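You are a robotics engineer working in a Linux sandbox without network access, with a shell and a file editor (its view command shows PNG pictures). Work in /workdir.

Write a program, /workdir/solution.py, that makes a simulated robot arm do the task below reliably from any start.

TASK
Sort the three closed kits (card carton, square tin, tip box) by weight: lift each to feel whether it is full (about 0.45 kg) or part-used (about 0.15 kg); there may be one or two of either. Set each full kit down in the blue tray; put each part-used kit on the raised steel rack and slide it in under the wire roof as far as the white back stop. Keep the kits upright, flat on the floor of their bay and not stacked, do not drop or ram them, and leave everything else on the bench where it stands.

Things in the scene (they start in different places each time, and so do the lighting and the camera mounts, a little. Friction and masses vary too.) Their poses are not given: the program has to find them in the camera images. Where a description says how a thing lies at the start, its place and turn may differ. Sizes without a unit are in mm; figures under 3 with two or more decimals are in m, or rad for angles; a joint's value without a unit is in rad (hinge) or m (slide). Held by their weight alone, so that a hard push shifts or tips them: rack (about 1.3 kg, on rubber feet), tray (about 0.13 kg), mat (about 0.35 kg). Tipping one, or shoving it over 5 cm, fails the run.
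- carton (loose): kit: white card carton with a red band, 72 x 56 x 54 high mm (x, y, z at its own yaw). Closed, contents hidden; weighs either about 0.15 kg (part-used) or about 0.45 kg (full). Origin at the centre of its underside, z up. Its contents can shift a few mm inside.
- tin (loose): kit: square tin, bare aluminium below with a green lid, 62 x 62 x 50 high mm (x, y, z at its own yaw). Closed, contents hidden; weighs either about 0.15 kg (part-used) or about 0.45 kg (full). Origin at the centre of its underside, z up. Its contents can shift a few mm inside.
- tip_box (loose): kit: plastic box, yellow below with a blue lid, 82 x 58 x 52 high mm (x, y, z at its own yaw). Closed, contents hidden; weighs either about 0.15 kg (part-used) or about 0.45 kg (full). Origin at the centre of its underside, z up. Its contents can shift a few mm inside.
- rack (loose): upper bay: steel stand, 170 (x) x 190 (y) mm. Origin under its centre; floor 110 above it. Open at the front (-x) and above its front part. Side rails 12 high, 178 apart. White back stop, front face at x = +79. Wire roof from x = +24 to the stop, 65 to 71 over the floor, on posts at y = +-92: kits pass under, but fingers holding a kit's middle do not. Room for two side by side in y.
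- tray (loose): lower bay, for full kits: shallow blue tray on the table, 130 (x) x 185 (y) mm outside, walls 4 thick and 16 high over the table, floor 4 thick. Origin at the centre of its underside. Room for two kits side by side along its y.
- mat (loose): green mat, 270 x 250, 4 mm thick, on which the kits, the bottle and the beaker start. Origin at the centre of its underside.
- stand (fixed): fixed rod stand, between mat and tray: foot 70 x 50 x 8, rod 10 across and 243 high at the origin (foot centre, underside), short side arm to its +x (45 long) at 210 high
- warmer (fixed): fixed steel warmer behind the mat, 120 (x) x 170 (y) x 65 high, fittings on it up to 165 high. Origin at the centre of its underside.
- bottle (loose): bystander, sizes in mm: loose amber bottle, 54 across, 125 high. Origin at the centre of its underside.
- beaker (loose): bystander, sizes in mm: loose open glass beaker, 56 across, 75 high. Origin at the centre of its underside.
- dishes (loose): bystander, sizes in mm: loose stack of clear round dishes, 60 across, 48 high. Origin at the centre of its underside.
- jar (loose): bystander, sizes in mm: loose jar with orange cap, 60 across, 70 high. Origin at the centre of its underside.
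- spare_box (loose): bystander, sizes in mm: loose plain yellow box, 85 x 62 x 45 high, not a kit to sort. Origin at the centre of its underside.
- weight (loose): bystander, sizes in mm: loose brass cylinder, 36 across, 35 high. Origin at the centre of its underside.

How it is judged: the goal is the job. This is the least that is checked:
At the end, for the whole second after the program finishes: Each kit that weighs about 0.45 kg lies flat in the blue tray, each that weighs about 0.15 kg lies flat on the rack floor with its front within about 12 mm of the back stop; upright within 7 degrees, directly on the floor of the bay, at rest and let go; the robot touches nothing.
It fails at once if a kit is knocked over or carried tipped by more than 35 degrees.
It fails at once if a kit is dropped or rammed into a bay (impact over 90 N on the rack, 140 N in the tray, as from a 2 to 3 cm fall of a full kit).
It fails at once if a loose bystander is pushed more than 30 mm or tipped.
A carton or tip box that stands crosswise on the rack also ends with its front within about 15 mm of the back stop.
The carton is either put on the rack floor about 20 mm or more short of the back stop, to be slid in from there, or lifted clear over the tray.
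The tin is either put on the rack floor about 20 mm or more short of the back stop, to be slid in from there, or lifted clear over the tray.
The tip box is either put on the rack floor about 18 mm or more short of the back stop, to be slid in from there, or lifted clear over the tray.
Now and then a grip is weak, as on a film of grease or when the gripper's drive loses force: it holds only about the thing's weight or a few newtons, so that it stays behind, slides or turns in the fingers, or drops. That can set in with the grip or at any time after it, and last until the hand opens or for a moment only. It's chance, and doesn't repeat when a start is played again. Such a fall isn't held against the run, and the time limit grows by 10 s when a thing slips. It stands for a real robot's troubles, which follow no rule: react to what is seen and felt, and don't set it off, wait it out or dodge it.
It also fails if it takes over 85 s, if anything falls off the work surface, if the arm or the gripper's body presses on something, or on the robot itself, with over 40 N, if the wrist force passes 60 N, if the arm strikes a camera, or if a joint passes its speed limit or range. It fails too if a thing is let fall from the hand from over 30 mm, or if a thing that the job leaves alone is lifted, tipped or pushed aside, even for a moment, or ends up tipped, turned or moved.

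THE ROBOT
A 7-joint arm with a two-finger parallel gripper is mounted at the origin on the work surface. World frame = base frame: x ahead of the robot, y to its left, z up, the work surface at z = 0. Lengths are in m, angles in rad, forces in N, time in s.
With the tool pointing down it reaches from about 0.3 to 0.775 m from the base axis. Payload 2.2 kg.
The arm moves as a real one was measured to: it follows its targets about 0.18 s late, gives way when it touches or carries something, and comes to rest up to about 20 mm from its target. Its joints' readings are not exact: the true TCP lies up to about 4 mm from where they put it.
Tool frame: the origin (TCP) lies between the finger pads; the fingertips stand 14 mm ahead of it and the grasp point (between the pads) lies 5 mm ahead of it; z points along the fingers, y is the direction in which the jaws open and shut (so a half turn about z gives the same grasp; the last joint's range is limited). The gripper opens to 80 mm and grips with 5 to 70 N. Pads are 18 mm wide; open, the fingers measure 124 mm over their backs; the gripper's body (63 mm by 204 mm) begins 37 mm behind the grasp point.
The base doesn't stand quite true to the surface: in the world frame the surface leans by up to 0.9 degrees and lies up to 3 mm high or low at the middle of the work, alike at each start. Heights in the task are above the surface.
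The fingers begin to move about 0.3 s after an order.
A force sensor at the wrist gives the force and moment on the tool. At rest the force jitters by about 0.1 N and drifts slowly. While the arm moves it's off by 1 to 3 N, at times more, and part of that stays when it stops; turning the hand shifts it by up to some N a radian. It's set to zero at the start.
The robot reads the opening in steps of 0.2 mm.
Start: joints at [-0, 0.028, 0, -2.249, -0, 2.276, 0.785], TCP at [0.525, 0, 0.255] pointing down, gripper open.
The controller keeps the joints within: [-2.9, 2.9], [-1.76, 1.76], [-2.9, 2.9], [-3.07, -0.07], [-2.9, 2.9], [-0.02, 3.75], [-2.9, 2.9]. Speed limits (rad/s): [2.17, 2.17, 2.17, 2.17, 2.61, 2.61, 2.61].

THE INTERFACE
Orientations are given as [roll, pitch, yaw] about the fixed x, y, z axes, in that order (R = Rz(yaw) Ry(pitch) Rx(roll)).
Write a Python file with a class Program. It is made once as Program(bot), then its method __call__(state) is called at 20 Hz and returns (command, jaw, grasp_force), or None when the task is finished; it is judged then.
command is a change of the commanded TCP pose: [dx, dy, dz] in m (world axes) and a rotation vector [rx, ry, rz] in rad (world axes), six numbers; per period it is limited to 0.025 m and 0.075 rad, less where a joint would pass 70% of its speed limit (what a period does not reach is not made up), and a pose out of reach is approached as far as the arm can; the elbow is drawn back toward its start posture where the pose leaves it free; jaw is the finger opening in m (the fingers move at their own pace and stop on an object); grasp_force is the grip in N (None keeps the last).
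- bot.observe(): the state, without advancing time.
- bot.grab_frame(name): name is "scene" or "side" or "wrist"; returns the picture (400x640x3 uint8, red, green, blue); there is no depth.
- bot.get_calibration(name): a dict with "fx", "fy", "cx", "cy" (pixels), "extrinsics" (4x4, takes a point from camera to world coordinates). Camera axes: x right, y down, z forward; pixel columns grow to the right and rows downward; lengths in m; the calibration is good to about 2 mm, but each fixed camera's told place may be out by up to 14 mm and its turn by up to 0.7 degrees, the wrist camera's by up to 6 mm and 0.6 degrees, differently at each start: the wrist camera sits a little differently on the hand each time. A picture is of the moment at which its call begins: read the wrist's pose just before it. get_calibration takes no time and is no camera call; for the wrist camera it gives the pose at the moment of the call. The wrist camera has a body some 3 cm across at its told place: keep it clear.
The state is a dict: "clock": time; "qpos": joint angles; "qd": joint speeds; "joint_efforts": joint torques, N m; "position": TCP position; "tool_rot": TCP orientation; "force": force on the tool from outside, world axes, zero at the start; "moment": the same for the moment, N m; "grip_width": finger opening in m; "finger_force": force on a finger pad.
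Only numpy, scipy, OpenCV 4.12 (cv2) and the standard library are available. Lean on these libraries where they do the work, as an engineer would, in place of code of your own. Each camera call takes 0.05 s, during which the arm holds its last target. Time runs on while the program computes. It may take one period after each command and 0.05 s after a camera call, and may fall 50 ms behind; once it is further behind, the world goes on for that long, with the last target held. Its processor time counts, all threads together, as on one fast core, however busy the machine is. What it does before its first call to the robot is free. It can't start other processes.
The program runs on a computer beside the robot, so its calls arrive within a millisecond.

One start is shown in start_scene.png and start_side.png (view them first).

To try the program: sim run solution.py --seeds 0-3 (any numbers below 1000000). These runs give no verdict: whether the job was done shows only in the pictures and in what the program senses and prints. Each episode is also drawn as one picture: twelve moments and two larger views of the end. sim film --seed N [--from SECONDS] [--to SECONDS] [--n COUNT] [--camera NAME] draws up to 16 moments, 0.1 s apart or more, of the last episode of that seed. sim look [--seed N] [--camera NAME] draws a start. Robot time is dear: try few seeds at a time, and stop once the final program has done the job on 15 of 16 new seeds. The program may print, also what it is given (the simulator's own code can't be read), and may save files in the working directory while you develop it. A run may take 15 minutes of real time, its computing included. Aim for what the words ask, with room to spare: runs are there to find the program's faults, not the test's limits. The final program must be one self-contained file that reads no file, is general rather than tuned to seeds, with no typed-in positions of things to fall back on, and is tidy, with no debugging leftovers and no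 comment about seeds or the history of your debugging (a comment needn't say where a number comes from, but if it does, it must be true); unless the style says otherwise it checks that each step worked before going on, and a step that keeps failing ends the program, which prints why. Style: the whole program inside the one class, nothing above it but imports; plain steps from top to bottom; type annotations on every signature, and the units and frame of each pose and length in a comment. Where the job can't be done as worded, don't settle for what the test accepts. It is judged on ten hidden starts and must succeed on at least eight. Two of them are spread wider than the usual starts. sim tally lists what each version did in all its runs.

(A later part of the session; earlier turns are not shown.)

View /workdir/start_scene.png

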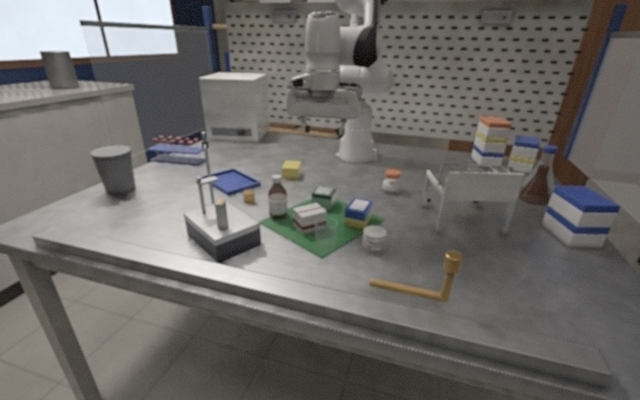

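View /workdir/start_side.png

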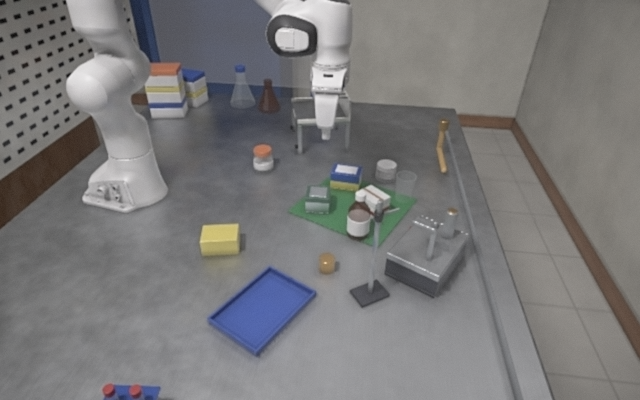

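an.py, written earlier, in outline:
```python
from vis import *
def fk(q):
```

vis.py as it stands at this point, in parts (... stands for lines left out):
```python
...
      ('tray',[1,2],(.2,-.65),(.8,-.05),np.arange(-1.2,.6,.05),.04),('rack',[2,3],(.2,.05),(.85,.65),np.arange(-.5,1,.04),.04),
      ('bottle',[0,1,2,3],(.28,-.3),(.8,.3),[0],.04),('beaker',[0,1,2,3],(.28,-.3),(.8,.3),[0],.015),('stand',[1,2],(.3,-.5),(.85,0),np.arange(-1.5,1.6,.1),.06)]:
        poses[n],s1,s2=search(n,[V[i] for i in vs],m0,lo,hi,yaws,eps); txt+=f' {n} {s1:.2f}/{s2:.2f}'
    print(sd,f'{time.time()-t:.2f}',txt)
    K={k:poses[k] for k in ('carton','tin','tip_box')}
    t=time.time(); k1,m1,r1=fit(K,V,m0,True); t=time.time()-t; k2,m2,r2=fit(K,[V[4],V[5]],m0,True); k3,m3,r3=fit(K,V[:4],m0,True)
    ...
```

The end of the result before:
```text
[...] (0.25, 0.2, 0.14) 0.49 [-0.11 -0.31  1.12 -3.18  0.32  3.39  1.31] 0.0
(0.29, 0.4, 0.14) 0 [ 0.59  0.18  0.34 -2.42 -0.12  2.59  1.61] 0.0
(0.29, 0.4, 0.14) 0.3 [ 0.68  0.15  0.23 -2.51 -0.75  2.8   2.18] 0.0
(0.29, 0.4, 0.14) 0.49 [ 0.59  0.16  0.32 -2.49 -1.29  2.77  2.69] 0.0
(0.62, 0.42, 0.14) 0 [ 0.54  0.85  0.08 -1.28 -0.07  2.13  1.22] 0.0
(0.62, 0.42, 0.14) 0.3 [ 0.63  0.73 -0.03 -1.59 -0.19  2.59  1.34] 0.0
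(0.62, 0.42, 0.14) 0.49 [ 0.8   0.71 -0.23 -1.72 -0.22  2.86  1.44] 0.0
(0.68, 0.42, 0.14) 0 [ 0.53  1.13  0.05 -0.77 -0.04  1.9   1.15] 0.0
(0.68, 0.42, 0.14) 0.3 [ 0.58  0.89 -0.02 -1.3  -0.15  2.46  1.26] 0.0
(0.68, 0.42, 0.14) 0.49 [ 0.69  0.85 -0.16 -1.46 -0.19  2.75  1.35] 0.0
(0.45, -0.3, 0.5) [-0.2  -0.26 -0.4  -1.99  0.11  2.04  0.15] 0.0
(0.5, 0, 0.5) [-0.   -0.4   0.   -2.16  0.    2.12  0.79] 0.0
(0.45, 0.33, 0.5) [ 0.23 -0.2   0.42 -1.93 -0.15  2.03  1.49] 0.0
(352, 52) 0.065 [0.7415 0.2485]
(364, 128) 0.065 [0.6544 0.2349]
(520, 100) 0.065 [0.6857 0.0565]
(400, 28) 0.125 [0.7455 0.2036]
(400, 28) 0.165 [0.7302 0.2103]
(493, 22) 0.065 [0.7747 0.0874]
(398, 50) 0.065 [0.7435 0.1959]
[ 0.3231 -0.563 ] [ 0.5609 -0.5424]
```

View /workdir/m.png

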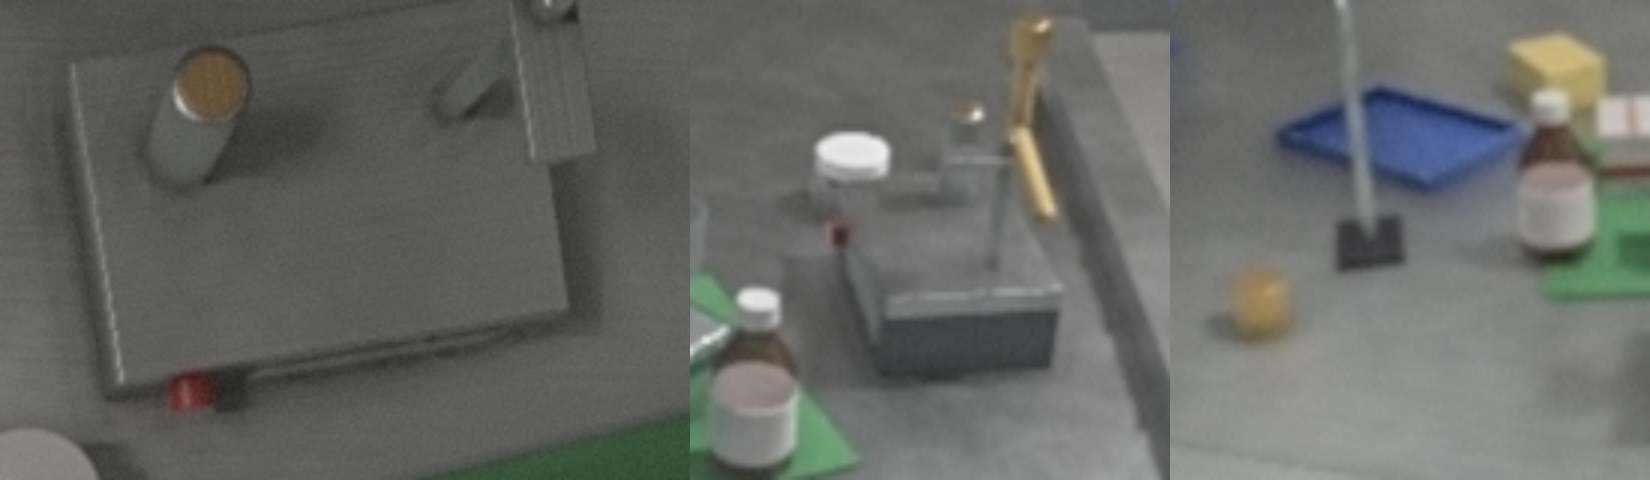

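```bash
cd /workdir; cat > solution.py <<'E'
from collections import deque
from typing import Any, Callable, Generator, NamedTuple, Optional, Sequence

import cv2
import numpy as np
from scipy import fft, ndimage
from scipy.optimize import least_squares
from scipy.spatial.transform import Rotation


class Program:
    """Weigh three kits; set the full ones in the tray and slide the others onto the rack.

    Lengths are in m, angles in rad, forces in N and times in s, unless a comment says mm.
    A pose is [x, y, z, yaw, lean] in the world frame. For a thing it is the centre of its
    underside. For the hand it is the TCP; at yaw 0 the wrist camera is on the +x side, at
    lean 0 the fingers point down, and a positive lean swings them toward the camera's side.
    """

    Steps = Generator[tuple, None, Any]  # yields one (command, jaw, force) per period

    class Setback(Exception):
        """A step did not work; the kit is to be found again and tried anew."""

    class View(NamedTuple):
        colour: np.ndarray  # log RGB picture with its chroma stretched
        clear: np.ndarray  # 1 where the fingers do not hide the scene
        lens: np.ndarray  # 3x3 camera matrix, pixels
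        camera: np.ndarray  # 4x4, told camera frame to world
        tool: np.ndarray  # 4x4, tool frame to world

    class Model(NamedTuple):
        edges: np.ndarray  # rows [x, y, z, tangent x, tangent y], own frame
        columns: np.ndarray  # solid parts, rows [x, half x, half y, rounding, top], own frame
        hue: Optional[np.ndarray] = None  # RGB direction of its telltale colour
        painted: Optional[np.ndarray] = None  # points that have this colour, own frame
        plain: Optional[np.ndarray] = None  # points that have not, own frame

    KITS = {"carton": (0.072, 0.056, 0.054), "tin": (0.062, 0.062, 0.050),
            "tip_box": (0.082, 0.058, 0.052)}  # length, width, height
    FLOOR = {"mat": 0.004, "tray": 0.004, "rack": 0.110}  # above the thing's underside
    STOP_X = 0.079  # face of the back stop, rack frame
    TIP = 0.014  # fingertips ahead of the TCP
    OPEN = 0.080  # widest jaw opening
    GRIP = 50.0
    LIGHT, FULL = 0.15 * 9.81, 0.45 * 9.81  # kit weights
    ROOM = 0.007  # least clearance between the hand and anything it must not touch
    PERIOD = 0.05
    LAG = 0.19  # how late the arm follows its target
    CELL = 0.002  # grid of the top-down search
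    TRIES = 4  # per kit

    def __init__(self, bot: Any) -> None:
        cv2.setNumThreads(1)
        self.models = self.build_models()
        self.bot = bot
        self.state = bot.observe()
        self.ref = self.hand_pose()  # where the hand is meant to be
        self.trail = deque([(-1.0, self.ref)], maxlen=12)  # (time, ref) of the last periods
        self.jaw = self.OPEN
        self.held_width = None  # jaw opening while a kit is being carried
        self.mount = np.zeros(3)  # true minus told place of the wrist camera, camera frame
        self.poses = {}  # pose of each thing found
        self.bay_of = {}  # where each weighed kit belongs
        self.done = set()
        self.steps = self.run()

    def __call__(self, state: dict) -> Optional[tuple]:
        self.state = state
        return next(self.steps, None)

    # ------------------------------------------------------------------ the job

    def run(self) -> Steps:
        """Survey the bench, then sort the kits one by one, the most accessible first."""
        tries = dict.fromkeys(self.KITS, 0)
        try:
            yield from self.survey()
            while len(self.done) < len(self.KITS):
                name = max((n for n in self.KITS if n not in self.done), key=self.ease)
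                try:
                    yield from self.sort(name)
                    self.done.add(name)
                    print(f"{name}: in the {self.bay_of[name]} at {self.state['clock']:.1f} s")
                except self.Setback as why:
                    print(f"{name}: {why}")
                    tries[name] += 1
                    if tries[name] == self.TRIES:
                        raise RuntimeError(f"the {name} failed {self.TRIES} times") from why
                    yield from self.find_again(name)
        except RuntimeError as why:
            print(f"stopped: {why}")

    def survey(self) -> Steps:
        """Look over the reachable bench from above and find everything that matters."""
        views = [self.snap()]
        for x, y, z, lean in ((0.43, -0.28, 0.48, 0.33), (0.48, 0.0, 0.46, 0.40),
                              (0.44, 0.29, 0.50, 0.35)):  # hand poses, world frame
            yield from self.move([x, y, z, 0.0, lean])
            yield from self.wait(0.2)
            views.append(self.snap())
        self.calibrate(views)

        self.need("mat", views, [0.52, -0.02, 0.0], 0.22)
        on_mat = self.poses["mat"][:3] + [0, 0, self.FLOOR["mat"]]
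        for name in (*self.KITS, "bottle"):
            self.need(name, views, on_mat, 0.18)
        self.need("tray", views[1:3], [0.46, -0.36, 0.0], 0.26)
        self.need("rack", views[2:], [0.50, 0.33, 0.0], 0.26, np.arange(-0.8, 1.2, 0.04))
        self.need("stand", views[1:3], (on_mat + self.poses["tray"][:3]) * [0.5, 0.5, 0], 0.28,
                  np.arange(-1.5, 1.6, 0.1))
        for name, centre, radius, yaws in (
                ("beaker", on_mat, 0.18, None),
                ("jar", on_mat * [1, 1, 0], 0.32, None),
                ("spare_box", on_mat * [1, 1, 0], 0.32, None),
                ("warmer", on_mat * [1, 1, 0] + [0.3, 0, 0], 0.2, np.arange(-1, 1, 0.06))):
            pose = self.locate(name, views[1:], centre, radius, yaws)
            if pose is not None:
                self.poses[name] = pose

    def sort(self, name: str) -> Steps:
        """Take one kit from where it stands to where it belongs."""
        if self.plan_grasp(name)[0] < self.ROOM:
            yield from self.nudge_clear(name)
        yield from self.pick_and_weigh(name)
        if self.bay_of[name] == "tray":
            yield from self.put_in_tray(name)
        else:
            yield from self.put_on_rack(name)

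    def pick_and_weigh(self, name: str) -> Steps:
        """Grip the kit across its width, lift it and decide on its bay."""
        self.jaw = self.OPEN
        hover = self.plan_grasp(name)[1] + [0, 0, 0.085, 0, 0]
        yield from self.travel(hover, name)
        yield from self.settle(0.004)
        self.look_again(name)
        room, grasp = self.plan_grasp(name)
        if room < self.ROOM / 2:
            raise self.Setback("no room for the hand")
        width = self.KITS[name][1]
        yield from self.move(np.r_[grasp[:2], self.ref[2] - 0.02, grasp[3:]])
        if (yield from self.move(grasp, speed=0.12, stop=self.force_change(6.0))):
            raise self.Setback("touched something on the way down")
        yield from self.settle(0.0015)
        unloaded = yield from self.mean_force()

        self.jaw = 0.0
        for _ in range(40):
            yield self.tick()
            if self.state["finger_force"] > 0.8 * self.GRIP:
                break
        if abs(self.state["grip_width"] - width) > 0.005:
            raise self.Setback(f"gripped {self.state['grip_width']:.3f} m, not {width:.3f} m")
        self.held_width = self.state["grip_width"]
        self.in_hand = self.relative(self.hand_pose(), self.poses[name])

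        yield from self.move(self.ref + [0, 0, 0.04, 0, 0], speed=0.1)
        yield from self.wait(0.35)
        weight = (unloaded - (yield from self.mean_force()))[2]
        self.bay_of[name] = "tray" if weight > (self.LIGHT + self.FULL) / 2 else "rack"
        print(f"{name}: weighs {weight:.2f} N")

    def nudge_clear(self, name: str) -> Steps:
        """Push a hemmed-in kit along the floor, with a finger's back, to where it can be gripped."""
        start, end = self.plan_nudge(name)
        self.jaw = 0.0
        yield from self.travel(start + [0, 0, 0.05, 0, 0])
        yield from self.settle(0.003)
        if (yield from self.move(start, speed=0.1, stop=self.force_change(6.0))):
            raise self.Setback("touched something on the way down")
        yield from self.settle(0.003)
        if (yield from self.move(end, speed=0.08, stop=self.force_change(15.0))):
            raise self.Setback("stuck while being nudged")
        yield from self.wait(0.2)
        away = (start - end) / np.linalg.norm(start - end)
        self.poses[name] = self.poses[name] + end - start + 0.012 * away
        yield from self.move(self.ref + 0.006 * away + [0, 0, 0.05, 0, 0])

    def put_in_tray(self, name: str) -> Steps:
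        """Set the held kit down in a free half of the tray and check where it stands."""
        yield from self.set_down(name, "tray")
        yield from self.move(self.ref + [0, 0, 0.04, 0, 0], speed=0.12)
        yield from self.move(self.ref + [0, 0, 0.10, 0, 0])
        yield from self.wait(0.15)
        view = self.snap()
        self.look_again("tray", view)
        self.look_again(name, view)
        corners = self.corners_in(name, "tray")
        if np.any(abs(corners) > [0.062, 0.0895]):
            raise self.Setback("not inside the tray's walls")

    def put_on_rack(self, name: str) -> Steps:
        """Set the held kit on the rack's open front, then push it to the back stop."""
        yield from self.set_down(name, "rack")
        length = self.KITS[name][0]
        for _ in range(3):
            x, y = self.relative(self.poses["rack"], self.poses[name])[:2]
            yield from self.slide_in(x - length / 2, y, self.STOP_X - length)
            self.poses[name] = self.compose(
                self.poses["rack"], [self.STOP_X - length / 2, y, self.FLOOR["rack"], 0, 0])
            view = self.snap()
            self.look_again("rack", view)
            self.look_again(name, view)
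            gap = self.STOP_X - np.sort(self.corners_in(name, "rack")[:, 0])[-2]
            print(f"gap {gap:.4f}")
            if gap < 0.007:
                return
        raise RuntimeError(f"the {name} stays {gap:.3f} m short of the back stop")

    def set_down(self, name: str, bay: str) -> Steps:
        """Carry the held kit to a free place in the bay, lower it until it bears, and let go."""
        target = self.plan_place(name, bay)
        yield from self.travel(target + [0, 0, 0.035, 0, 0], name)
        yield from self.settle(0.003)
        weight = self.FULL if bay == "tray" else self.LIGHT
        hanging = self.state["force"][2]

        def bears() -> bool:
            return self.state["force"][2] - hanging > weight + 2.0

        if not (yield from self.move(target + [0, 0, 0.005, 0, 0], speed=0.06, stop=bears)):
            if not (yield from self.creep([0, 0, -0.02], 0.02, bears)):
                raise RuntimeError(f"felt no floor in the {bay}")
        print(f"touch {(self.ref - target) * 1e3}")
        self.poses[name] = self.compose(self.hand_pose(), self.in_hand)
        yield from self.release(self.held_width + (0.009 if bay == "tray" else 0.016))

    def slide_in(self, rear: float, y: float, goal: float) -> Steps:
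        """Push a kit's rear face from x = rear to x = goal along the line y (rack frame).

        The hand leans back so that its body stays clear of the roof. It ends above the kit.
        """
        def pusher(x: float, height: float) -> np.ndarray:
            # Hand pose that puts the fingertips' leading edge at x, this high over the floor.
            pose = self.compose(self.poses["rack"], [x, y, self.FLOOR["rack"] + height, 0, 0])
            lean = np.clip(6 * (np.hypot(*pose[:2]) - 0.33), 0.1, 0.48)  # less when cramped
            c, s = np.cos(lean), np.sin(lean)
            return self.compose(pose, [-0.009 * c - self.TIP * s, 0, self.TIP * c - 0.009 * s,
                                       0, lean])

        behind = pusher(rear - 0.012, 0.028)
        if self.jaw > 0.05:
            yield from self.move(np.r_[behind[:2], self.ref[2] + 0.008, behind[3], behind[4] / 2])
            self.jaw = 0.022
        yield from self.move(behind)
        yield from self.await_jaw()
        yield from self.settle(0.003)
        if not (yield from self.move(pusher(goal - 0.007, 0.028), speed=0.08,
                                     stop=self.force_change(5.0))):
            yield from self.wait(0.2)
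            travel = (pusher(goal + 0.006, 0.028) - self.ref)[:3]
            hit = yield from self.creep(travel, 0.012, self.force_change(2.0, travel))
            print("hit", hit, (self.relative(pusher(goal, 0.028), self.hand_pose()) * 1e3))
        yield from self.move(pusher(goal - 0.025, 0.036))
        yield from self.move(pusher(goal - 0.025, 0.15))
        self.jaw = self.OPEN
        yield from self.wait(0.2)

    def release(self, opening: float) -> Steps:
        self.held_width = None
        self.jaw = min(opening, self.OPEN)
        yield from self.await_jaw()

    def find_again(self, name: str) -> Steps:
        """Open the hand, back off upward and search for the kit around the last place."""
        yield from self.release(self.OPEN)
        x, y = self.ref[:2]
        yield from self.move(np.r_[x, y, 0.36, self.ref[3], 0.2])
        yield from self.wait(0.3)
        view = self.snap()
        for z in (0.002, self.FLOOR["rack"]):
            pose = self.locate(name, [view], [x, y, z], 0.25)
            if pose is not None:
                self.poses[name] = pose
                return
        raise RuntimeError(f"cannot find the {name} standing upright")

    # ------------------------------------------------------------------ planning

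    def ease(self, name: str) -> float:
        """Rank a kit: those with room for the hand first, and of those the nearest."""
        distance = np.linalg.norm(self.poses[name][:2] - self.ref[:2])
        return float(self.plan_grasp(name)[0] >= self.ROOM) - distance

    def plan_grasp(self, name: str, kit: Optional[np.ndarray] = None) -> tuple[float, np.ndarray]:
        """Clearance and hand pose of the best grasp on the kit (at pose `kit`, if given)."""
        kit = self.poses[name] if kit is None else kit
        length, width, height = self.KITS[name]
        columns = self.obstacles(name)
        options = []
        for turn in np.arange(0, 2 * np.pi, np.pi / 2 if length == width else np.pi):
            yaw = self.reachable_yaw(kit[3] + turn, kit)
            if yaw is None:
                continue
            # Fingertips `depth` below the kit's top and `shift` along it from its middle.
            for depth, shift in ((0.024, 0), (0.017, 0), (0.024, 0.006), (0.024, -0.006),
                                 (0.017, 0.006), (0.017, -0.006)):
                pose = self.compose(np.r_[kit[:3], yaw, 0],
                                    [shift, 0, height - depth + self.TIP, 0, 0])
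                room = self.clearance(self.hand_points(pose, self.OPEN), columns)
                merit = min(room, 0.014) + 0.4 * (depth - abs(shift)) - 0.002 * abs(yaw)
                options.append((room >= self.ROOM, merit, room, pose))
        return max(options, key=lambda option: option[:2])[2:]

    def plan_nudge(self, name: str) -> tuple[np.ndarray, np.ndarray]:
        """Start and end hand poses of the best straight push that frees the kit."""
        kit, size = self.poses[name], self.KITS[name]
        columns = self.obstacles(name)
        options = []
        for side in range(4):
            heading = kit[3] + side * np.pi / 2
            along = np.array([np.cos(heading), np.sin(heading), 0, 0, 0])
            for distance in (0.05, 0.07, 0.09):
                moved = kit + distance * along
                sweep = [self.place(self.sole(name), pose) for pose in np.linspace(kit, moved, 4)]
                room = self.clearance(np.vstack(sweep[1:]), columns)
                if room < self.ROOM:
                    break
                room = min(room, self.plan_grasp(name, moved)[0])
                for turn in (-np.pi / 2, np.pi / 2):
                    yaw = self.reachable_yaw(heading + turn, kit)
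                    if yaw is None or room < 0:
                        continue
                    # A shut finger's back is 0.020 from the TCP; start 0.012 short of the kit.
                    start = np.r_[kit[:2], kit[2] + 0.032 + self.TIP, yaw, 0]
                    start -= (size[side % 2] / 2 + 0.020 + 0.012) * along
                    end = start + (distance + 0.012) * along
                    hand = [self.hand_points(pose, 0.0) for pose in np.linspace(start, end, 4)]
                    least = min(room, self.clearance(np.vstack(hand), columns))
                    merit = (min(least, 0.025) - 0.05 * distance - 0.002 * abs(yaw)
                             - 0.05 * np.linalg.norm(moved[:2] - self.poses["mat"][:2]))
                    options.append((least >= self.ROOM / 2, merit, start, end))
        best = max(options, key=lambda option: option[:2], default=(False,))
        if not best[0]:
            raise RuntimeError(f"no room to grip or to nudge the {name}")
        return best[2:]

    def plan_place(self, name: str, bay: str) -> np.ndarray:
        """Hand pose that stands the held kit in the freer half of the bay."""
        length, width, _ = self.KITS[name]
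        columns = self.obstacles(name, bay)
        y = 0.077 - width / 2  # 0.012 from the side wall or rail, bay frame
        if bay == "tray":
            spots = [(x, s * y, turn) for x in (0, 0.008, -0.008) for s in (1, -1)
                     for turn in (0, np.pi)]
        else:
            spots = [(0.008 - length / 2, s * y, 0) for s in (1, -1)]
            columns = columns[[self.distance_to(self.poses[bay][None, :3], column[None]) > 0.0
                               or True for column in columns]]
        options = []
        for x, y, turn in spots:
            kit = self.compose(self.poses[bay], [x, y, self.FLOOR[bay], turn, 0])
            yaw = self.reachable_yaw(kit[3], kit)
            if yaw is None:
                continue
            pose = self.compose(np.r_[kit[:3], yaw, 0], np.r_[-self.in_hand[:3], 0, 0])
            points = np.vstack([self.hand_points(pose, width + 0.01),
                                self.place(self.sole(name), kit)])
            room = self.clearance(points, columns)
            merit = (min(room, 0.02) - 0.002 * abs(yaw - self.ref[3])
                     - 0.01 * np.linalg.norm(pose[:2] - self.ref[:2])
                     - (0.3 * abs(x) if bay == "tray" else 0))
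            options.append((merit, room, pose))
        _, room, pose = max(options, key=lambda option: option[0])
        print(f"place room {room:.4f}")
        return pose

    def safe_height(self, target: np.ndarray, name: Optional[str]) -> float:
        """Lowest TCP height at which the hand and its load can go straight to the target."""
        path = np.linspace(self.ref, target, 16) * [1, 1, 0, 1, 0]
        points = [self.hand_points(pose, self.OPEN) for pose in path]
        if self.held_width:
            points += [self.place(self.sole(name), self.compose(pose, self.in_hand))
                       for pose in path]
        points = np.vstack(points)
        height = 0.09 - points[:, 2].min()  # over the low things that were not looked for
        for column in self.obstacles(name):
            near = self.distance_to(points, column[None])[0] < 0.03
            if near.any():
                height = max(height, column[6] + 0.025 - points[near, 2].min())
        return height

    def obstacles(self, *ignore: Optional[str]) -> np.ndarray:
        """Upright columns, rows [x, y, yaw, half x, half y, rounding, top], world frame."""
        return np.array([[*self.compose(pose, [x, 0, 0, 0, 0])[:2], pose[3], *shape, pose[2] + top]
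                         for name, pose in self.poses.items() if name not in ignore
                         for x, *shape, top in self.models[name].columns])

    @staticmethod
    def distance_to(points: np.ndarray, columns: np.ndarray) -> np.ndarray:
        """Signed horizontal distance from each column (rows) to each world point."""
        x, y, yaw, half_x, half_y, rounding, _ = columns.T[:, :, None]
        local = (points[:, 0] - x + 1j * (points[:, 1] - y)) * np.exp(-1j * yaw)
        dx, dy = abs(local.real) - half_x, abs(local.imag) - half_y
        return (np.hypot(np.maximum(dx, 0), np.maximum(dy, 0))
                + np.minimum(np.maximum(dx, dy), 0) - rounding)

    def clearance(self, points: np.ndarray, columns: np.ndarray) -> float:
        """Least gap, sideways or upward, between world points and columns."""
        return np.maximum(self.distance_to(points, columns), points[:, 2] - columns[:, 6:]).min()

    def hand_points(self, pose: np.ndarray, jaw: float) -> np.ndarray:
        """World points on the undersides of the upright hand and the wrist."""
        fingers = [[x, side * (jaw / 2 + y), z] for x in (-0.011, 0.011) for side in (-1, 1)
                   for y, z in ((0, -self.TIP), (0.016, -self.TIP), (0.022, 0.005))]
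        hand = self.place(np.vstack([fingers, self.body]), np.r_[pose[:4], 0])
        wrist = self.place(self.wrist, np.r_[pose[:3], np.arctan2(pose[1], pose[0]), 0])
        return np.vstack([hand, wrist])

    def sole(self, name: str) -> np.ndarray:
        """Points on a kit's underside, own frame."""
        length, width, _ = self.KITS[name]
        return self.grid(-length / 2, length / 2, -width / 2, width / 2, 0.0)

    def corners_in(self, name: str, bay: str) -> np.ndarray:
        """The kit's four corners [x, y] in the bay's frame."""
        half = np.array([[1, 1, 0], [1, -1, 0], [-1, 1, 0], [-1, -1, 0]]) * self.KITS[name] / 2
        return self.place(half, self.relative(self.poses[bay], self.poses[name]))[:, :2]

    def reachable_yaw(self, yaw: float, at: np.ndarray) -> Optional[float]:
        """The same yaw within the last joint's range at that place, or None."""
        bearing = np.arctan2(at[1], at[0])
        turn = self.wrap(yaw - bearing)
        return bearing + turn if -1.85 < turn < 2.6 else None

    # ------------------------------------------------------------------ motion

    def tick(self, ref: Optional[np.ndarray] = None) -> tuple:
        """One period's command: advance to `ref` and work off the arm's standing error."""
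        ref = self.ref if ref is None else ref
        if self.held_width and self.state["grip_width"] < self.held_width - 0.008:
            raise self.Setback("slipped out of the fingers")
        now = self.state["clock"]
        due = next((pose for t, pose in reversed(self.trail) if t <= now - self.LAG),
                   self.trail[0][1])
        actual = Rotation.from_euler("xyz", self.state["tool_rot"])
        command = []
        for step, error, recent, slow in (
                (ref[:3] - self.ref[:3], due[:3] - self.state["position"],
                 ref[:3] - due[:3], 0.015),
                ((self.attitude(ref) * self.attitude(self.ref).inv()).as_rotvec(),
                 (self.attitude(due) * actual.inv()).as_rotvec(),
                 (self.attitude(ref) * self.attitude(due).inv()).as_rotvec(), 0.04)):
            # At speed, the error along the path is only lag and must not be added up.
            error = error - recent * (error @ recent) / (recent @ recent + slow ** 2)
            command.extend(step + 0.16 * error)
        self.ref = ref
        self.trail.append((now, ref))
        return np.array(command), self.jaw, self.GRIP

    def move(self, target: Sequence[float], speed: float = 0.46,
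             stop: Optional[Callable[[], bool]] = None) -> Steps:
        """Go straight to a hand pose at this peak speed; True if `stop` ended it early."""
        start, change = self.ref, np.asarray(target) - self.ref
        distance, angle = np.linalg.norm(change[:3]), np.linalg.norm(change[3:])
        duration = max(1.5 * distance / speed, np.sqrt(6 * distance / 2.2), 1.5 * angle / 1.3, 0.1)
        for u in np.linspace(0, 1, int(np.ceil(duration / self.PERIOD)) + 1)[1:]:
            yield self.tick(start + change * u * u * (3 - 2 * u))
            if stop and stop():
                yield from self.halt()
                return True
        return False

    def creep(self, travel: Sequence[float], speed: float, stop: Callable[[], bool]) -> Steps:
        """Go slowly by at most `travel` (world axes); True if `stop` ended it."""
        count = int(np.linalg.norm(travel) / speed / self.PERIOD) + 1
        step = np.r_[travel, 0, 0] / count
        for i in range(count + 4):
            yield self.tick(self.ref + step * (i < count))
            if stop():
                yield from self.halt()
                return True
        return False

    def halt(self) -> Steps:
        """Take the target back to where the hand is now."""
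        here = np.r_[self.state["position"], self.ref[3:]]
        self.trail = deque([(-1.0, here)], maxlen=self.trail.maxlen)
        yield self.tick(here)

    def travel(self, target: np.ndarray, name: Optional[str] = None) -> Steps:
        """Go up, across and down to a hand pose, clear of everything but the named kit."""
        height = self.safe_height(target, name)
        if self.ref[2] < height:
            yield from self.move(np.r_[self.ref[:2], height, self.ref[3:]])
        yield from self.move(np.r_[target[:2], max(height, target[2]), target[3:]])
        if target[2] < height:
            yield from self.move(target, speed=0.3)

    def settle(self, tolerance: float) -> Steps:
        """Hold the target until the hand is within the tolerance of it, for at most 1 s."""
        yield from self.wait(0.15)
        for _ in range(17):
            error = self.hand_pose() - self.ref
            if np.linalg.norm(error[:3]) < tolerance and abs(self.wrap(error[3])) < 0.02:
                return
            yield self.tick()

    def wait(self, duration: float) -> Steps:
        for _ in range(round(duration / self.PERIOD)):
            yield self.tick()

    def await_jaw(self) -> Steps:
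        for _ in range(40):
            if abs(self.state["grip_width"] - self.jaw) < 0.002:
                return
            yield self.tick()
        raise RuntimeError("the fingers do not reach their opening")

    def mean_force(self) -> Steps:
        """Wrist force over a quarter of a second, world axes."""
        samples = []
        for _ in range(5):
            yield self.tick()
            samples.append(self.state["force"])
        return np.mean(samples, axis=0)

    def force_change(self, limit: float, travel: Optional[np.ndarray] = None) -> Callable[[], bool]:
        """Test for the wrist force changing by `limit` from now (against `travel`, if given)."""
        before = np.array(self.state["force"])
        if travel is None:
            return lambda: np.linalg.norm(self.state["force"] - before) > limit
        return lambda: (before - self.state["force"]) @ travel > limit * np.linalg.norm(travel)

    def hand_pose(self) -> np.ndarray:
        """The hand's measured pose."""
        axes = Rotation.from_euler("xyz", self.state["tool_rot"]).as_matrix()
        return np.r_[self.state["position"], np.arctan2(axes[1, 0], axes[0, 0]),
                     np.arcsin(axes[2, 0])]

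    # ------------------------------------------------------------------ vision

    def snap(self) -> View:
        """Take a wrist picture."""
        state = self.bot.observe()
        told = self.bot.get_calibration("wrist")
        picture = self.bot.grab_frame("wrist").astype(np.float32)
        colour = cv2.log(cv2.GaussianBlur(picture, (0, 0), 0.8) + 12)
        colour = cv2.transform(colour, 2.5 * np.eye(3) - 0.5)
        clear = np.zeros(picture.shape[:2], np.float32)
        clear[3:-3, 3:-3] = 1
        inner = int(1700 * state["grip_width"])  # pixels from the middle to each finger
        clear[305:, :295 - inner] = clear[305:, 295 + inner:] = 0
        lens = np.array([[told["fx"], 0, told["cx"]], [0, told["fy"], told["cy"]], [0, 0, 1]])
        tool = np.eye(4)
        tool[:3, :3] = Rotation.from_euler("xyz", state["tool_rot"]).as_matrix()
        tool[:3, 3] = state["position"]
        return self.View(colour, clear, lens, np.array(told["extrinsics"]), tool)

    def projection(self, view: View) -> np.ndarray:
        """3x4 matrix from world points to the view's pixels."""
        to_camera = np.linalg.inv(view.camera)[:3]
        to_camera[:, 3] -= self.mount
        return view.lens @ to_camera

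    @staticmethod
    def pixels(projection: np.ndarray, points: np.ndarray) -> np.ndarray:
        image = points @ projection[:, :3].T + projection[:, 3]
        return image[:, :2] / image[:, 2:]

    def calibrate(self, views: list[View]) -> None:
        """Correct the wrist camera's told place by where it sees the open fingers' dark pads."""
        slopes = np.array([np.gradient(ndimage.gaussian_filter(view.colour[290:].mean(2), 1.0))
                           for view in views])
        down, right = np.sort(slopes, axis=0)[1:-1].mean(0)  # edges common to all the views
        top_left = down[:75, 85:110].mean(1).argmin()
        top_right = down[:75, 478:495].mean(1).argmin()
        left = 100 + right[top_left + 35:top_left + 48, 100:165].mean(0).argmax()
        right = 420 + right[top_right + 35:top_right + 48, 420:480].mean(0).argmin()
        seen = np.array([left, right, 290 + (top_left + top_right) / 2])
        half = self.state["grip_width"] / 2
        # The pads' inner faces and their leading edge, tool frame.
        marks = np.array([[-0.006, -half, 0.013], [-0.006, half, 0.013], [0.009, 0, 0.008]])

        def error(mount: np.ndarray) -> np.ndarray:
            self.mount = mount
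            at = self.pixels(self.projection(views[0]) @ views[0].tool, marks)
            return np.array([at[0, 0], at[1, 0], at[2, 1]]) - seen

        self.mount = least_squares(error, np.zeros(3), x_scale=0.001).x
        if abs(top_left - top_right) > 8 or np.linalg.norm(self.mount) > 0.011:
            print("fingers not seen clearly: keeping the told camera place")
            self.mount = np.zeros(3)

    def need(self, name: str, views: list[View], centre: Sequence[float], radius: float,
             yaws: Optional[np.ndarray] = None) -> None:
        pose = self.locate(name, views, centre, radius, yaws)
        if pose is None:
            raise RuntimeError(f"cannot find the {name}")
        self.poses[name] = pose

    def look_again(self, name: str, view: Optional[View] = None) -> None:
        """Update a thing's pose from a close view."""
        old = self.poses[name]
        radius, turn = (0.03, 0.6) if name in self.KITS else (0.012, 0.06)
        pose = self.locate(name, [view or self.snap()], old[:3], radius,
                           old[3] + np.linspace(-turn, turn, 13 if name in self.KITS else 5))
        if pose is not None:
            self.poses[name] = pose
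        elif name in self.KITS:
            raise self.Setback("not seen where it should be")

    def locate(self, name: str, views: list[View], centre: Sequence[float], radius: float,
               yaws: Optional[np.ndarray] = None) -> Optional[np.ndarray]:
        """Pose of a thing standing at the height of `centre` within `radius` of it, or None."""
        model = self.models[name]
        if yaws is None:
            yaws = [0.0] if name in ("bottle", "beaker", "jar") else np.arange(-1.6, 1.6, 0.1)
        for score, pose in self.search(model, views, np.asarray(centre), radius, yaws):
            if name == "beaker" and self.distance_to(
                    pose[None], self.obstacles()).min() < 0.02:
                continue
            if model.hue is None or self.paint(model, views, pose) > 0.15:
                pose, support = self.refine(model, views, pose)
                if support > 0.45:
                    return pose
        return None

    def search(self, model: Model, views: list[View], centre: np.ndarray, radius: float,
               yaws: Sequence[float]) -> list[tuple[float, np.ndarray]]:
        """The few poses at which the model's edges best line up with the pictures' edges."""
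        extent = np.hypot(*model.edges[:, :2].T).max()
        size = fft.next_fast_len(int(2 * (radius + extent) / self.CELL) + 4)
        corner = centre[:2] - size // 2 * self.CELL
        layers = [(model.edges[model.edges[:, 2] == z],
                   fft.fft2(self.edge_map(views, corner, centre[2] + z, size)))
                  for z in np.unique(model.edges[:, 2])]
        scores = []
        for yaw in yaws:
            spectrum = 0
            for edges, seen in layers:
                spots = (edges[:, 0] + 1j * edges[:, 1]) * np.exp(1j * yaw) / self.CELL
                tangents = (edges[:, 3] + 1j * edges[:, 4]) * np.exp(1j * yaw)
                template = np.zeros((size, size), np.complex64)
                cells = np.rint([spots.real, spots.imag]).astype(int)
                np.add.at(template, tuple(cells), -tangents ** 2)
                spectrum = spectrum + seen * fft.fft2(template).conj()
            scores.append(fft.ifft2(spectrum).real / len(model.edges))
        best = np.max(scores, axis=0)
        offset = (np.arange(size) - size // 2) * self.CELL
        best[np.hypot(offset[:, None], offset) > radius] = 0
        peaks = np.argwhere((best == ndimage.maximum_filter(best, 11)) & (best > 0.1))
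        peaks = sorted(peaks, key=lambda cell: -best[tuple(cell)])[:12]
        return [(best[i, j], np.r_[corner + np.array([i, j]) * self.CELL, centre[2],
                                   yaws[np.argmax([score[i, j] for score in scores])], 0])
                for i, j in peaks]

    def edge_map(self, views: list[View], corner: np.ndarray, z: float, size: int) -> np.ndarray:
        """Edges on the world plane at height z, as strength * exp(2i * angle of the normal).

        Cell [i, j] lies at corner + [i, j] * CELL.
        """
        total, count = np.zeros((size, size), np.complex64), np.zeros((size, size), np.float32)
        plane = np.array([[0, self.CELL, corner[0]], [self.CELL, 0, corner[1]], [0, 0, z], [0, 0, 1]])
        for view in views:
            warp = (self.projection(view) @ plane, (size, size), None,
                    cv2.INTER_LINEAR | cv2.WARP_INVERSE_MAP)
            flat = cv2.warpPerspective(view.colour, *warp, cv2.BORDER_REPLICATE)
            clear = cv2.warpPerspective(view.clear, *warp)
            gx, gy = cv2.Sobel(flat, -1, 0, 1, scale=0.125), cv2.Sobel(flat, -1, 1, 0, scale=0.125)
            edge = (cv2.transform(gx * gx - gy * gy, np.ones((1, 3)))
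                    + 2j * cv2.transform(gx * gy, np.ones((1, 3))))
            total += edge * (clear / (abs(edge) + 0.03 ** 2))
            count += clear
        return ndimage.gaussian_filter(total / np.sqrt(np.maximum(count, 1)), 0.7)

    def paint(self, model: Model, views: list[View], pose: np.ndarray) -> float:
        """How much more of its telltale colour the thing shows where it should than elsewhere."""
        levels = []
        for points in (model.painted, model.plain):
            values = []
            for view in views:
                at = self.pixels(self.projection(view), self.place(points, pose))
                at = at[None].astype(np.float32)
                visible = cv2.remap(view.clear, at, None, cv2.INTER_NEAREST)[0] > 0
                values.extend(cv2.remap(view.colour, at, None, cv2.INTER_LINEAR)[0, visible]
                              @ model.hue)
            if not values:
                return 0.0
            levels.append(np.percentile(values, 35 if points is model.painted else 65))
        return levels[0] - levels[1]

    def refine(self, model: Model, views: list[View], guess: np.ndarray,
               leeway: Sequence[float] = (0.05, 0.05, 0.005, 0.5, 1e-5)) -> tuple[np.ndarray, float]:
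        """Fit the model to the nearest edges; also the share of its outline that is borne out."""
        pose = guess
        projections = [self.projection(view) for view in views]
        for reach in (0.004, 0.0025, 0.0015):
            matches = [self.match(model, view, pose, reach) for view in views]

            def misfit(trial: np.ndarray) -> np.ndarray:
                return np.concatenate([
                    ((self.pixels(projection, self.place(points, trial)) - seen) * normals).sum(1)
                    for projection, (points, seen, normals, _) in zip(projections, matches)])

            def cost(trial: np.ndarray) -> np.ndarray:
                error = misfit(trial)  # pixels
                return np.r_[error / (1 + error ** 2) ** 0.25 / 3, (trial - guess) / leeway]

            pose = least_squares(cost, pose, x_scale=leeway, max_nfev=4).x
        visible = max(sum(match[3] for match in matches), 0.3 * len(model.edges))
        return pose, (abs(misfit(pose)) < 1.5).sum() / visible

    def match(self, model: Model, view: View, pose: np.ndarray, reach: float) -> tuple:
        """Look across each model edge point, up to `reach`, for an edge in the picture.

        Returns the matched model points, their pixels and normals, and how many were in view.
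        """
        projection, points = self.projection(view), model.edges[:, :3]
        at = self.pixels(projection, self.place(points, pose))
        ahead = points + 0.001 * np.c_[model.edges[:, 3:], np.zeros(len(points))]
        along = self.pixels(projection, self.place(ahead, pose)) - at
        scale = np.linalg.norm(along, axis=1, keepdims=True)  # pixels per mm
        along /= scale
        normals = along[:, ::-1] * [1, -1]
        span = max(1000 * reach * np.median(scale), 2.0)
        offsets = np.arange(-np.ceil(span) - 1, np.ceil(span) + 1.1, 0.5)
        lines = at[:, None] + offsets[:, None] * normals[:, None]
        visible = cv2.remap(view.clear, lines.astype(np.float32), None, cv2.INTER_NEAREST).min(1) > 0
        profile = sum(cv2.remap(view.colour, (lines + k * along[:, None]).astype(np.float32), None,
                                cv2.INTER_LINEAR) for k in (-1, 0, 1)) / 3
        slope = np.linalg.norm(profile[:, 2:] - profile[:, :-2], axis=2)
        offsets = offsets[1:-1]
        peak = (slope == ndimage.maximum_filter1d(slope, 5, axis=1)) & (slope > 0.025)
        peak[:, [0, -1]] = False
        weight = peak * np.sqrt(slope) * np.exp(-(offsets / span) ** 2)
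        found = visible & (weight.max(1) > 0)
        seen = at + offsets[weight.argmax(1), None] * normals
        return points[found], seen[found], normals[found], visible.sum()

    # ------------------------------------------------------------------ geometry

    def build_models(self) -> dict[str, Model]:
        """What each thing looks like from above and the room it takes. Arguments here are in mm."""
        def box(length: float, width: float, z: float, x: float = 0, y: float = 0) -> np.ndarray:
            corners = [x, y] + np.array([[-1, -1], [1, -1], [1, 1], [-1, 1]]) * [length / 2, width / 2]
            rows = []
            for a, b in zip(corners, np.roll(corners, -1, axis=0)):
                side = np.linalg.norm(b - a)
                rows += [[*(a + (b - a) * u) / 1000, z / 1000, *(b - a) / side]
                         for u in np.linspace(0, 1, int(side / 3) + 2)[1:-1]]
            return np.array(rows)

        def ring(diameter: int, z: float) -> np.ndarray:
            a = np.linspace(0, 2 * np.pi, diameter, endpoint=False)
            return np.c_[diameter / 2000 * np.cos(a), diameter / 2000 * np.sin(a),
                         np.full(diameter, z / 1000), -np.sin(a), np.cos(a)]

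        def model(edges: list, columns: list, hue: Optional[tuple] = None,
                  painted: Optional[np.ndarray] = None, plain: Optional[np.ndarray] = None) -> Any:
            colour = () if hue is None else (np.array(hue) / np.linalg.norm(hue),
                                             painted[:, :3], plain[:, :3])
            return self.Model(np.vstack(edges), np.array(columns) / 1000, *colour)

        # Undersides of the gripper's body and the camera, from the TCP with z up and x to the camera.
        self.body = np.vstack([self.grid(-0.032, 0.032, -0.102, 0.102, 0.032),
                               self.grid(0.05, 0.092, -0.027, 0.011, 0.058),
                               self.grid(-0.05, 0.05, -0.05, 0.05, 0.11)])
        # Underside of the wrist housing, from the TCP with z up and x away from the base.
        self.wrist = self.grid(-0.15, -0.05, -0.06, 0.12, 0.16)

        green, blue, warm, dark = (-1, 2, -1), (-1, -1, 2), (1, 0, -1), (-1, -1, -1)
        return {
            "carton": model([box(72, 56, 54), box(72, 8, 54)], [[0, 36, 28, 0, 54]],
                            warm, box(60, 1, 54), box(56, 36, 54)),
            "tin": model([box(62, 62, 50), box(46.5, 46.5, 50)], [[0, 31, 31, 0, 50]],
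                         green, box(54, 54, 50), box(36, 36, 50)),
            "tip_box": model([box(82, 58, 52), box(61.5, 41, 52)], [[0, 41, 29, 0, 52]],
                             blue, box(72, 50, 52), box(50, 30, 52)),
            "mat": model([box(250, 270, 4)], [[0, 0, 0, 0, 4]],
                         green, box(230, 250, 4), box(270, 290, 0)),
            "tray": model([box(130, 185, 16), box(122, 177, 16)], [[0, 65, 93, 0, 16]],
                          blue, box(116, 171, 16), box(160, 215, 0)),
            "rack": model([box(170, 6, 122, 0, 92), box(170, 6, 122, 0, -92), box(6, 190, 181, 82),
                           box(6, 190, 181, 27)]
                          + [box(50, 4, 181, 54, y) for y in (-65, -32.5, 0, 32.5, 65)],
                          [[0, 85, 95, 0, 122], [54, 31, 96, 0, 181]]),
            "stand": model([box(70, 50, 8)],
                           [[0, 35, 25, 0, 8], [0, 0, 0, 12, 243], [25, 25, 0, 5, 218]],
                           dark, box(56, 36, 8), box(86, 66, 0)),
            "warmer": model([box(120, 170, 65)], [[0, 60, 85, 0, 65], [18, 42, 75, 0, 165]]),
            "bottle": model([ring(28, 125), ring(55, 60)],
                            [[0, 0, 0, 27.5, 105], [0, 0, 0, 16, 125]]),
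            "beaker": model([ring(55, 75)], [[0, 0, 0, 28, 75]]),
            "jar": model([ring(56, 70)], [[0, 0, 0, 30, 70]], warm, ring(40, 70), ring(84, 70)),
            "spare_box": model([box(85, 62, 45)], [[0, 43, 31, 0, 45]],
                               warm, box(65, 42, 45), box(125, 102, 45)),
        }

    @staticmethod
    def grid(x0: float, x1: float, y0: float, y1: float, z: float) -> np.ndarray:
        """Points about 0.015 apart over a level rectangle."""
        x, y = np.meshgrid(np.linspace(x0, x1, int((x1 - x0) / 0.015) + 2),
                           np.linspace(y0, y1, int((y1 - y0) / 0.015) + 2))
        return np.c_[x.ravel(), y.ravel(), np.full(x.size, z)]

    @staticmethod
    def place(points: np.ndarray, pose: np.ndarray) -> np.ndarray:
        """Take points from a pose's own frame to the frame that the pose is given in."""
        c, s, cl, sl = np.cos(pose[3]), np.sin(pose[3]), np.cos(pose[4]), np.sin(pose[4])
        return points @ np.array([[c * cl, s * cl, sl], [-s, c, 0], [-c * sl, -s * sl, cl]]) + pose[:3]

    def compose(self, frame: np.ndarray, local: Sequence[float]) -> np.ndarray:
        """World pose of a pose given in an upright frame."""
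        return np.r_[self.place(np.array(local[:3]), np.r_[frame[:4], 0]),
                     frame[3] + local[3], local[4]]

    def relative(self, frame: np.ndarray, pose: np.ndarray) -> np.ndarray:
        """A world pose as seen from an upright frame."""
        return np.r_[self.place(pose[:3] - frame[:3], np.array([0, 0, 0, -frame[3], 0])),
                     self.wrap(pose[3] - frame[3]), pose[4]]

    @staticmethod
    def attitude(pose: np.ndarray) -> Rotation:
        """The tool frame's orientation in the world for a hand pose."""
        return Rotation.from_euler("xyz", [np.pi, -pose[4], pose[3]])

    @staticmethod
    def wrap(angle: float) -> float:
        return (angle + np.pi) % (2 * np.pi) - np.pi
E
cat > off.py <<'E'
# offline survey test on saved pictures
import sys,pickle,time,cv2,numpy as np
from solution import Program
np.set_printoptions(precision=1,suppress=True,linewidth=200)
class Bot:
    def __init__(s,sh): s.sh=sh; s.i=0
    def observe(s): return s.sh[min(s.i,len(s.sh)-1)][1]
    def get_calibration(s,n): return s.sh[s.i][2]
    def grab_frame(s,n): s.i+=1; return s.sh[s.i-1][3]
class P(Program):
    def move(s,*a,**k): return iter(())
    wait=move
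    def snap(s):
        v=super().snap(); s.V=getattr(s,'V',[])+[v]; return v
    def locate(s,name,views,*a):
        s.info=''; p=super().locate(name,views,*a); s.txt+=f' |{name}{s.info}'+('' if p is not None else ' NONE'); return p
    def search(s,*a):
        r=super().search(*a); s.info+=' s'+'/'.join(f'{x[0]:.2f}' for x in r[:2]); return r
    def paint(s,*a):
        r=super().paint(*a); s.info+=f' p{r:.2f}' if len(s.info)<40 else ''; return r
    def refine(s,*a):
        r=super().refine(*a); s.info+=f' u{r[1]:.2f}'; return r
def draw(p,v,im):
    im=im[...,::-1].copy()
    for n,q in p.poses.items():
        for u in p.pixels(p.projection(v),p.place(p.models[n].edges[:,:3],q)):
            if abs(u).max()<2000: cv2.circle(im,tuple(int(round(a)) for a in u),0,(0,0,255),-1)
    return im
if __name__=='__main__':
  out=[]
  for f in sys.argv[1:]:
    sh=[s for s in pickle.load(open(f,'rb'))[0] if s[0]=='wrist']; p=P(Bot(sh)); p.txt=''; t=time.time()
    try: list(p.survey())
    except RuntimeError as e: print('ERR',e)
    print(f,f'{time.time()-t:.2f}',p.mount*1e3,p.txt)
    try:
      for n in p.KITS:
        t=time.time(); r,g=p.plan_grasp(n); print('    ',n,f'{r*1e3:.0f}',p.relative(p.poses[n],g)[:3]*1e3,round(g[3],2),end='')
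      print()
      for n in sorted(p.KITS,key=p.ease,reverse=True):
        if p.plan_grasp(n)[0]<p.ROOM: t=time.time(); a,b=p.plan_nudge(n); print('       nudge',n,(b-a)[:2]*1e3,round(a[3],2),round(time.time()-t,2))
        del p.poses[n]
      p.poses={};p.txt='';p.bot.i=0;p.V=[]; list(p.survey())
    except Exception as e: print('ERR',repr(e))
    out.append(np.hstack([draw(p,p.V[i],sh[i][3]) for i in (3,2,1)]))
  for k in range(0,len(out),4): cv2.imwrite(f'm{k//4}.png',np.vstack(out[k:k+4]))
E
export OMP_NUM_THREADS=1 OPENBLAS_NUM_THREADS=1; python3 off.py data2/seed{3..14}.pkl
```

```text
data2/seed3.pkl 2.96 [-1.1 -0.1  1.9]  |mat s1.01/0.59 p0.62 u0.64 |carton s1.02/0.73 p0.36 u0.77 |tin s1.44/0.96 p0.29 u0.74 |tip_box s1.40/0.90 p0.98 u0.66 |bottle s1.31/0.63 u0.70 |tray s0.79/0.59 p1.09 u0.88 |rack s0.80/0.42 u0.83 |stand s0.90/0.84 p0.75 u0.89 |beaker s0.91/0.88 u0.86 |jar s1.03/0.84 p0.20 u0.63 |spare_box s1.14/0.91 p-0.89 p-0.01 p0.01 p0.15 p-0.00 u0.80 |warmer s0.57/0.42 u0.80
     carton 25 [ 0.  0. 44.] -0.06     tin 17 [ 0.  0. 40.] -1.18     tip_box 19 [ 0.  0. 42.] -0.29
data2/seed4.pkl 1.85 [-0.8  2.3 -5. ]  |mat s1.02/0.64 p0.57 u0.62 |carton s1.31/0.77 p0.46 u0.86 |tin s1.69/0.92 p0.33 u0.77 |tip_box s1.36/0.93 p0.65 u0.81 |bottle s1.11/0.81 u0.67 |tray s1.00/0.65 p0.82 u0.76 |rack s0.65/0.39 u0.88 |stand s1.08/0.77 p0.85 u0.90 |beaker s1.14/1.01 u0.89 |jar s0.96/0.96 p-0.01 p0.24 u0.77 |spare_box s1.07/1.02 p-0.71 p0.01 p0.12 p-0.08 p0.11 NONE |warmer s0.78/0.68 u0.51
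     carton 23 [ 0.  0. 44.] -0.6     tin -14 [ 0.  0. 40.] 0.28     tip_box 21 [ 0.  0. 42.] -0.49
ERR RuntimeError('no room to grip or to nudge the tin')
data2/seed5.pkl 1.69 [-2.3  4.5 -2.7]  |mat s0.96/0.62 p0.56 u0.48 |carton s1.26/0.93 p0.39 u0.58 |tin s1.27/1.11 p0.26 u0.77 |tip_box s1.66/0.96 p0.91 u0.66 |bottle s0.93/0.73 u0.63 |tray s0.96/0.40 p1.19 u0.96 |rack s0.71/0.39 u0.82 |stand s0.96/0.81 p0.80 u0.79 |beaker s0.94/0.83 u0.91 |jar s0.91/0.90 p0.04 p0.24 u0.76 |spare_box s1.34/0.99 p-0.63 p0.12 p0.14 p-0.06 p-0.07 u1.00 |warmer s0.47/0.43 u0.31 u0.30 u0.38 u0.70
     carton 19 [ 0.  0. 44.] 0.61     tin 23 [ 0.  0. 40.] 0.01     tip_box 6 [ 0.  0. 49.] -0.25
ERR RuntimeError('no room to grip or to nudge the tip_box')
data2/seed6.pkl 1.95 [-2.7 -1.2  3.3]  |mat s1.19/0.66 p0.65 u0.70 |carton s1.56/1.11 p0.48 u0.79 |tin s1.20/1.04 p0.27 u0.73 |tip_box s1.62/0.88 p0.92 u0.67 |bottle s1.11/0.53 u0.76 |tray s0.71/0.58 p0.78 u0.83 |rack s0.59/0.33 u0.95 |stand s1.08/0.82 p0.97 u0.85 |beaker s0.95/0.93 u0.76 |jar s1.05/0.83 p0.37 u0.85 |spare_box s1.37/1.08 p-0.59 p0.23 u0.60 |warmer s0.47/0.45 u0.38 u0.35 u0.98
     carton 9 [ 0.  0. 44.] -0.64     tin 18 [ 0.  0. 40.] -0.25     tip_box -20 [ 0.  0. 42.] -0.81
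       nudge tip_box [ 70.2 -74. ] 0.76 0.02
data2/seed7.pkl 3.14 [ 0.9 -0.5  0.2]  |mat s1.34/0.69 p0.64 u0.68 |carton s1.40/0.82 p0.49 u0.51 |tin s1.64/1.09 p0.30 u0.80 |tip_box s1.62/0.96 p1.08 u0.70 |bottle s1.00/0.80 u0.73 |tray s1.08/0.43 p1.29 u0.95 |rack s0.49/0.32 u0.89 |stand s1.09/0.79 p0.93 u0.94 |beaker s0.90/0.88 u0.84 |jar s1.02/0.83 p0.19 u0.81 |spare_box s1.28/1.23 p0.16 u0.82 |warmer s0.68/0.55 u0.98
     carton 8 [ 0.  0. 44.] 0.87     tin 14 [ 0.  0. 40.] 2.36     tip_box 19 [ 0.  0. 42.] -0.01
data2/seed8.pkl 1.78 [ 1.5 -1.5  0.5]  |mat s1.11/0.55 p0.62 u0.49 |carton s1.25/0.87 p0.53 u0.75 |tin s1.29/1.12 p0.21 u0.77 |tip_box s1.62/0.80 p0.99 u0.65 |bottle s0.97/0.72 u0.59 |tray s0.52/0.40 p0.48 u0.71 |rack s0.26/0.23 u0.85 |stand s1.06/0.89 p1.19 u0.91 |beaker s0.81/0.79 u0.66 |jar s0.94/0.83 p0.32 u0.64 |spare_box s1.27/0.89 p-0.80 p0.87 u1.00 |warmer s0.46/0.45 u0.28 u0.36 u0.43 u0.41 u0.85
     carton 25 [ 0.  0. 44.] -0.12     tin 19 [ 0.  0. 40.] -0.01     tip_box -18 [-6. -0. 42.] -0.17
ERR RuntimeError('no room to grip or to nudge the tip_box')
data2/seed9.pkl 1.82 [-3.2 -0.6  0.9]  |mat s1.28/0.65 p0.44 u0.67 |carton s1.33/0.84 p0.40 u0.67 |tin s1.39/1.02 p0.28 u0.84 |tip_box s1.49/1.06 p0.46 u0.58 |bottle s0.94/0.65 u0.62 |tray s1.08/0.49 p0.84 u0.89 |rack s0.63/0.35 u0.90 |stand s0.81/0.78 p0.69 u0.82 |beaker s0.99/0.83 u0.87 |jar s0.98/0.84 p0.26 u0.73 |spare_box s1.25/1.13 p-0.28 p0.10 p-0.01 p-0.01 p-0.06 NONE |warmer s0.39/0.38 u0.87
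     carton -3 [ 6. -0. 44.] 0.68     tin 10 [-6. -0. 40.] 0.24     tip_box 17 [ 0.  0. 42.] 0.29
ERR RuntimeError('no room to grip or to nudge the carton')
fingers not seen clearly: keeping the told camera place
data2/seed10.pkl 1.78 [0. 0. 0.]  |mat s1.13/0.62 p0.54 u0.64 |carton s1.14/0.78 p0.41 u0.68 |tin s1.39/1.01 p0.28 u0.60 |tip_box s1.50/0.89 p0.96 u0.68 |bottle s1.31/0.63 u0.67 |tray s0.98/0.64 p1.02 u0.85 |rack s0.63/0.32 u0.92 |stand s0.91/0.78 p0.58 u0.87 |beaker s0.99/0.95 u0.95 |jar s1.08/0.96 p0.37 u0.62 |spare_box s1.34/0.86 p-0.58 p0.21 u0.52 |warmer s0.49/0.42 u0.76
     carton 8 [ 0.  0. 44.] 0.05     tin 14 [ 0.  0. 40.] -0.36     tip_box -23 [ 0.  0. 42.] 0.07
       nudge tip_box [101.7   7.4] -1.5 0.01
fingers not seen clearly: keeping the told camera place
data2/seed11.pkl 2.42 [-2.2 -4.  -4.2]  |mat s1.30/0.73 p0.61 u0.59 |carton s1.10/0.73 p0.41 u0.65 |tin s1.50/0.97 p0.27 u0.82 |tip_box s1.38/0.90 p1.03 u0.80 |bottle s1.04/0.72 u0.61 |tray s1.04/0.44 p1.29 u0.92 |rack s0.65/0.30 u0.83 |stand s0.83/0.81 p-0.97 p0.95 u0.73 |beaker s0.97/0.93 u0.71 |jar s0.95/0.82 p0.38 u0.64 |spare_box s1.13/0.96 p-0.58 p-0.03 p0.21 u0.71 |warmer s0.66/0.64 u0.38 u0.37 u0.80
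     carton 9 [ 0.  0. 44.] 0.27     tin 22 [ 0.  0. 40.] 1.77     tip_box 24 [ 0.  0. 42.] 0.47
data2/seed12.pkl 1.74 [-0.4  1.   3.6]  |mat s1.08/0.65 p0.57 u0.58 |carton s1.06/0.91 p0.52 u0.77 |tin s1.48/1.05 p0.27 u0.67 |tip_box s1.55/0.93 p1.08 u0.59 |bottle s1.22/0.78 u0.65 |tray s0.61/0.44 p0.85 u0.78 |rack s0.44/0.36 u0.92 |stand s1.08/0.80 p0.47 u0.83 |beaker s1.00/0.83 u0.83 |jar s1.17/0.79 p0.31 u0.72 |spare_box s1.25/1.08 p-0.81 p-0.04 p0.02 p0.04 p0.18 u0.73 |warmer s0.57/0.52 u0.97
     carton 6 [ 0.  0. 44.] -0.27     tin 15 [ 0.  0. 40.] -1.51     tip_box 18 [ 0.  0. 42.] 0.38
ERR RuntimeError('no room to grip or to nudge the carton')
data2/seed13.pkl 1.69 [-3.6 -1.1  1.2]  |mat s1.22/0.70 p0.32 u0.58 |carton s1.37/1.02 p0.45 u0.63 |tin s1.47/0.85 p0.23 u0.74 |tip_box s1.33/0.98 p0.97 u0.77 |bottle s1.11/0.76 u0.60 |tray s1.06/0.49 p0.94 u0.82 |rack s0.61/0.33 u0.80 |stand s0.96/0.85 p0.93 u0.87 |beaker s0.87/0.81 u0.85 |jar s1.04/0.85 p0.23 u0.69 |spare_box s1.05/1.03 p-0.43 p0.14 p-0.08 p-0.01 p-0.01 NONE |warmer s0.82/0.56 u0.77
     carton 20 [ 0.  0. 44.] 0.28     tin 15 [ 0.  0. 47.] 1.91     tip_box 24 [ 0.  0. 42.] 0.29
data2/seed14.pkl 1.66 [-2.3 -2.7 -0.2]  |mat s1.27/0.66 p0.56 u0.55 |carton s1.46/0.92 p0.42 u0.73 |tin s1.45/0.98 p0.30 u0.76 |tip_box s1.49/0.92 p0.93 u0.54 |bottle s0.72/0.71 u0.43 u0.69 |tray s1.04/0.45 p0.87 u0.88 |rack s0.62/0.39 u0.84 |stand s0.90/0.77 p0.76 u0.84 |beaker s0.76/0.66 u0.71 |jar s0.76/0.76 p0.06 p-0.05 p0.22 u0.76 |spare_box s1.28/0.95 p-0.59 p-0.05 p0.11 p0.04 p-0.01 u0.92 |warmer s0.46/0.37 u0.89
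     carton -18 [-6. -0. 44.] 0.1     tin 20 [ 0.  0. 40.] 0.56     tip_box 24 [ 0.  0. 42.] 0.44
ERR RuntimeError('no room to grip or to nudge the carton')
```

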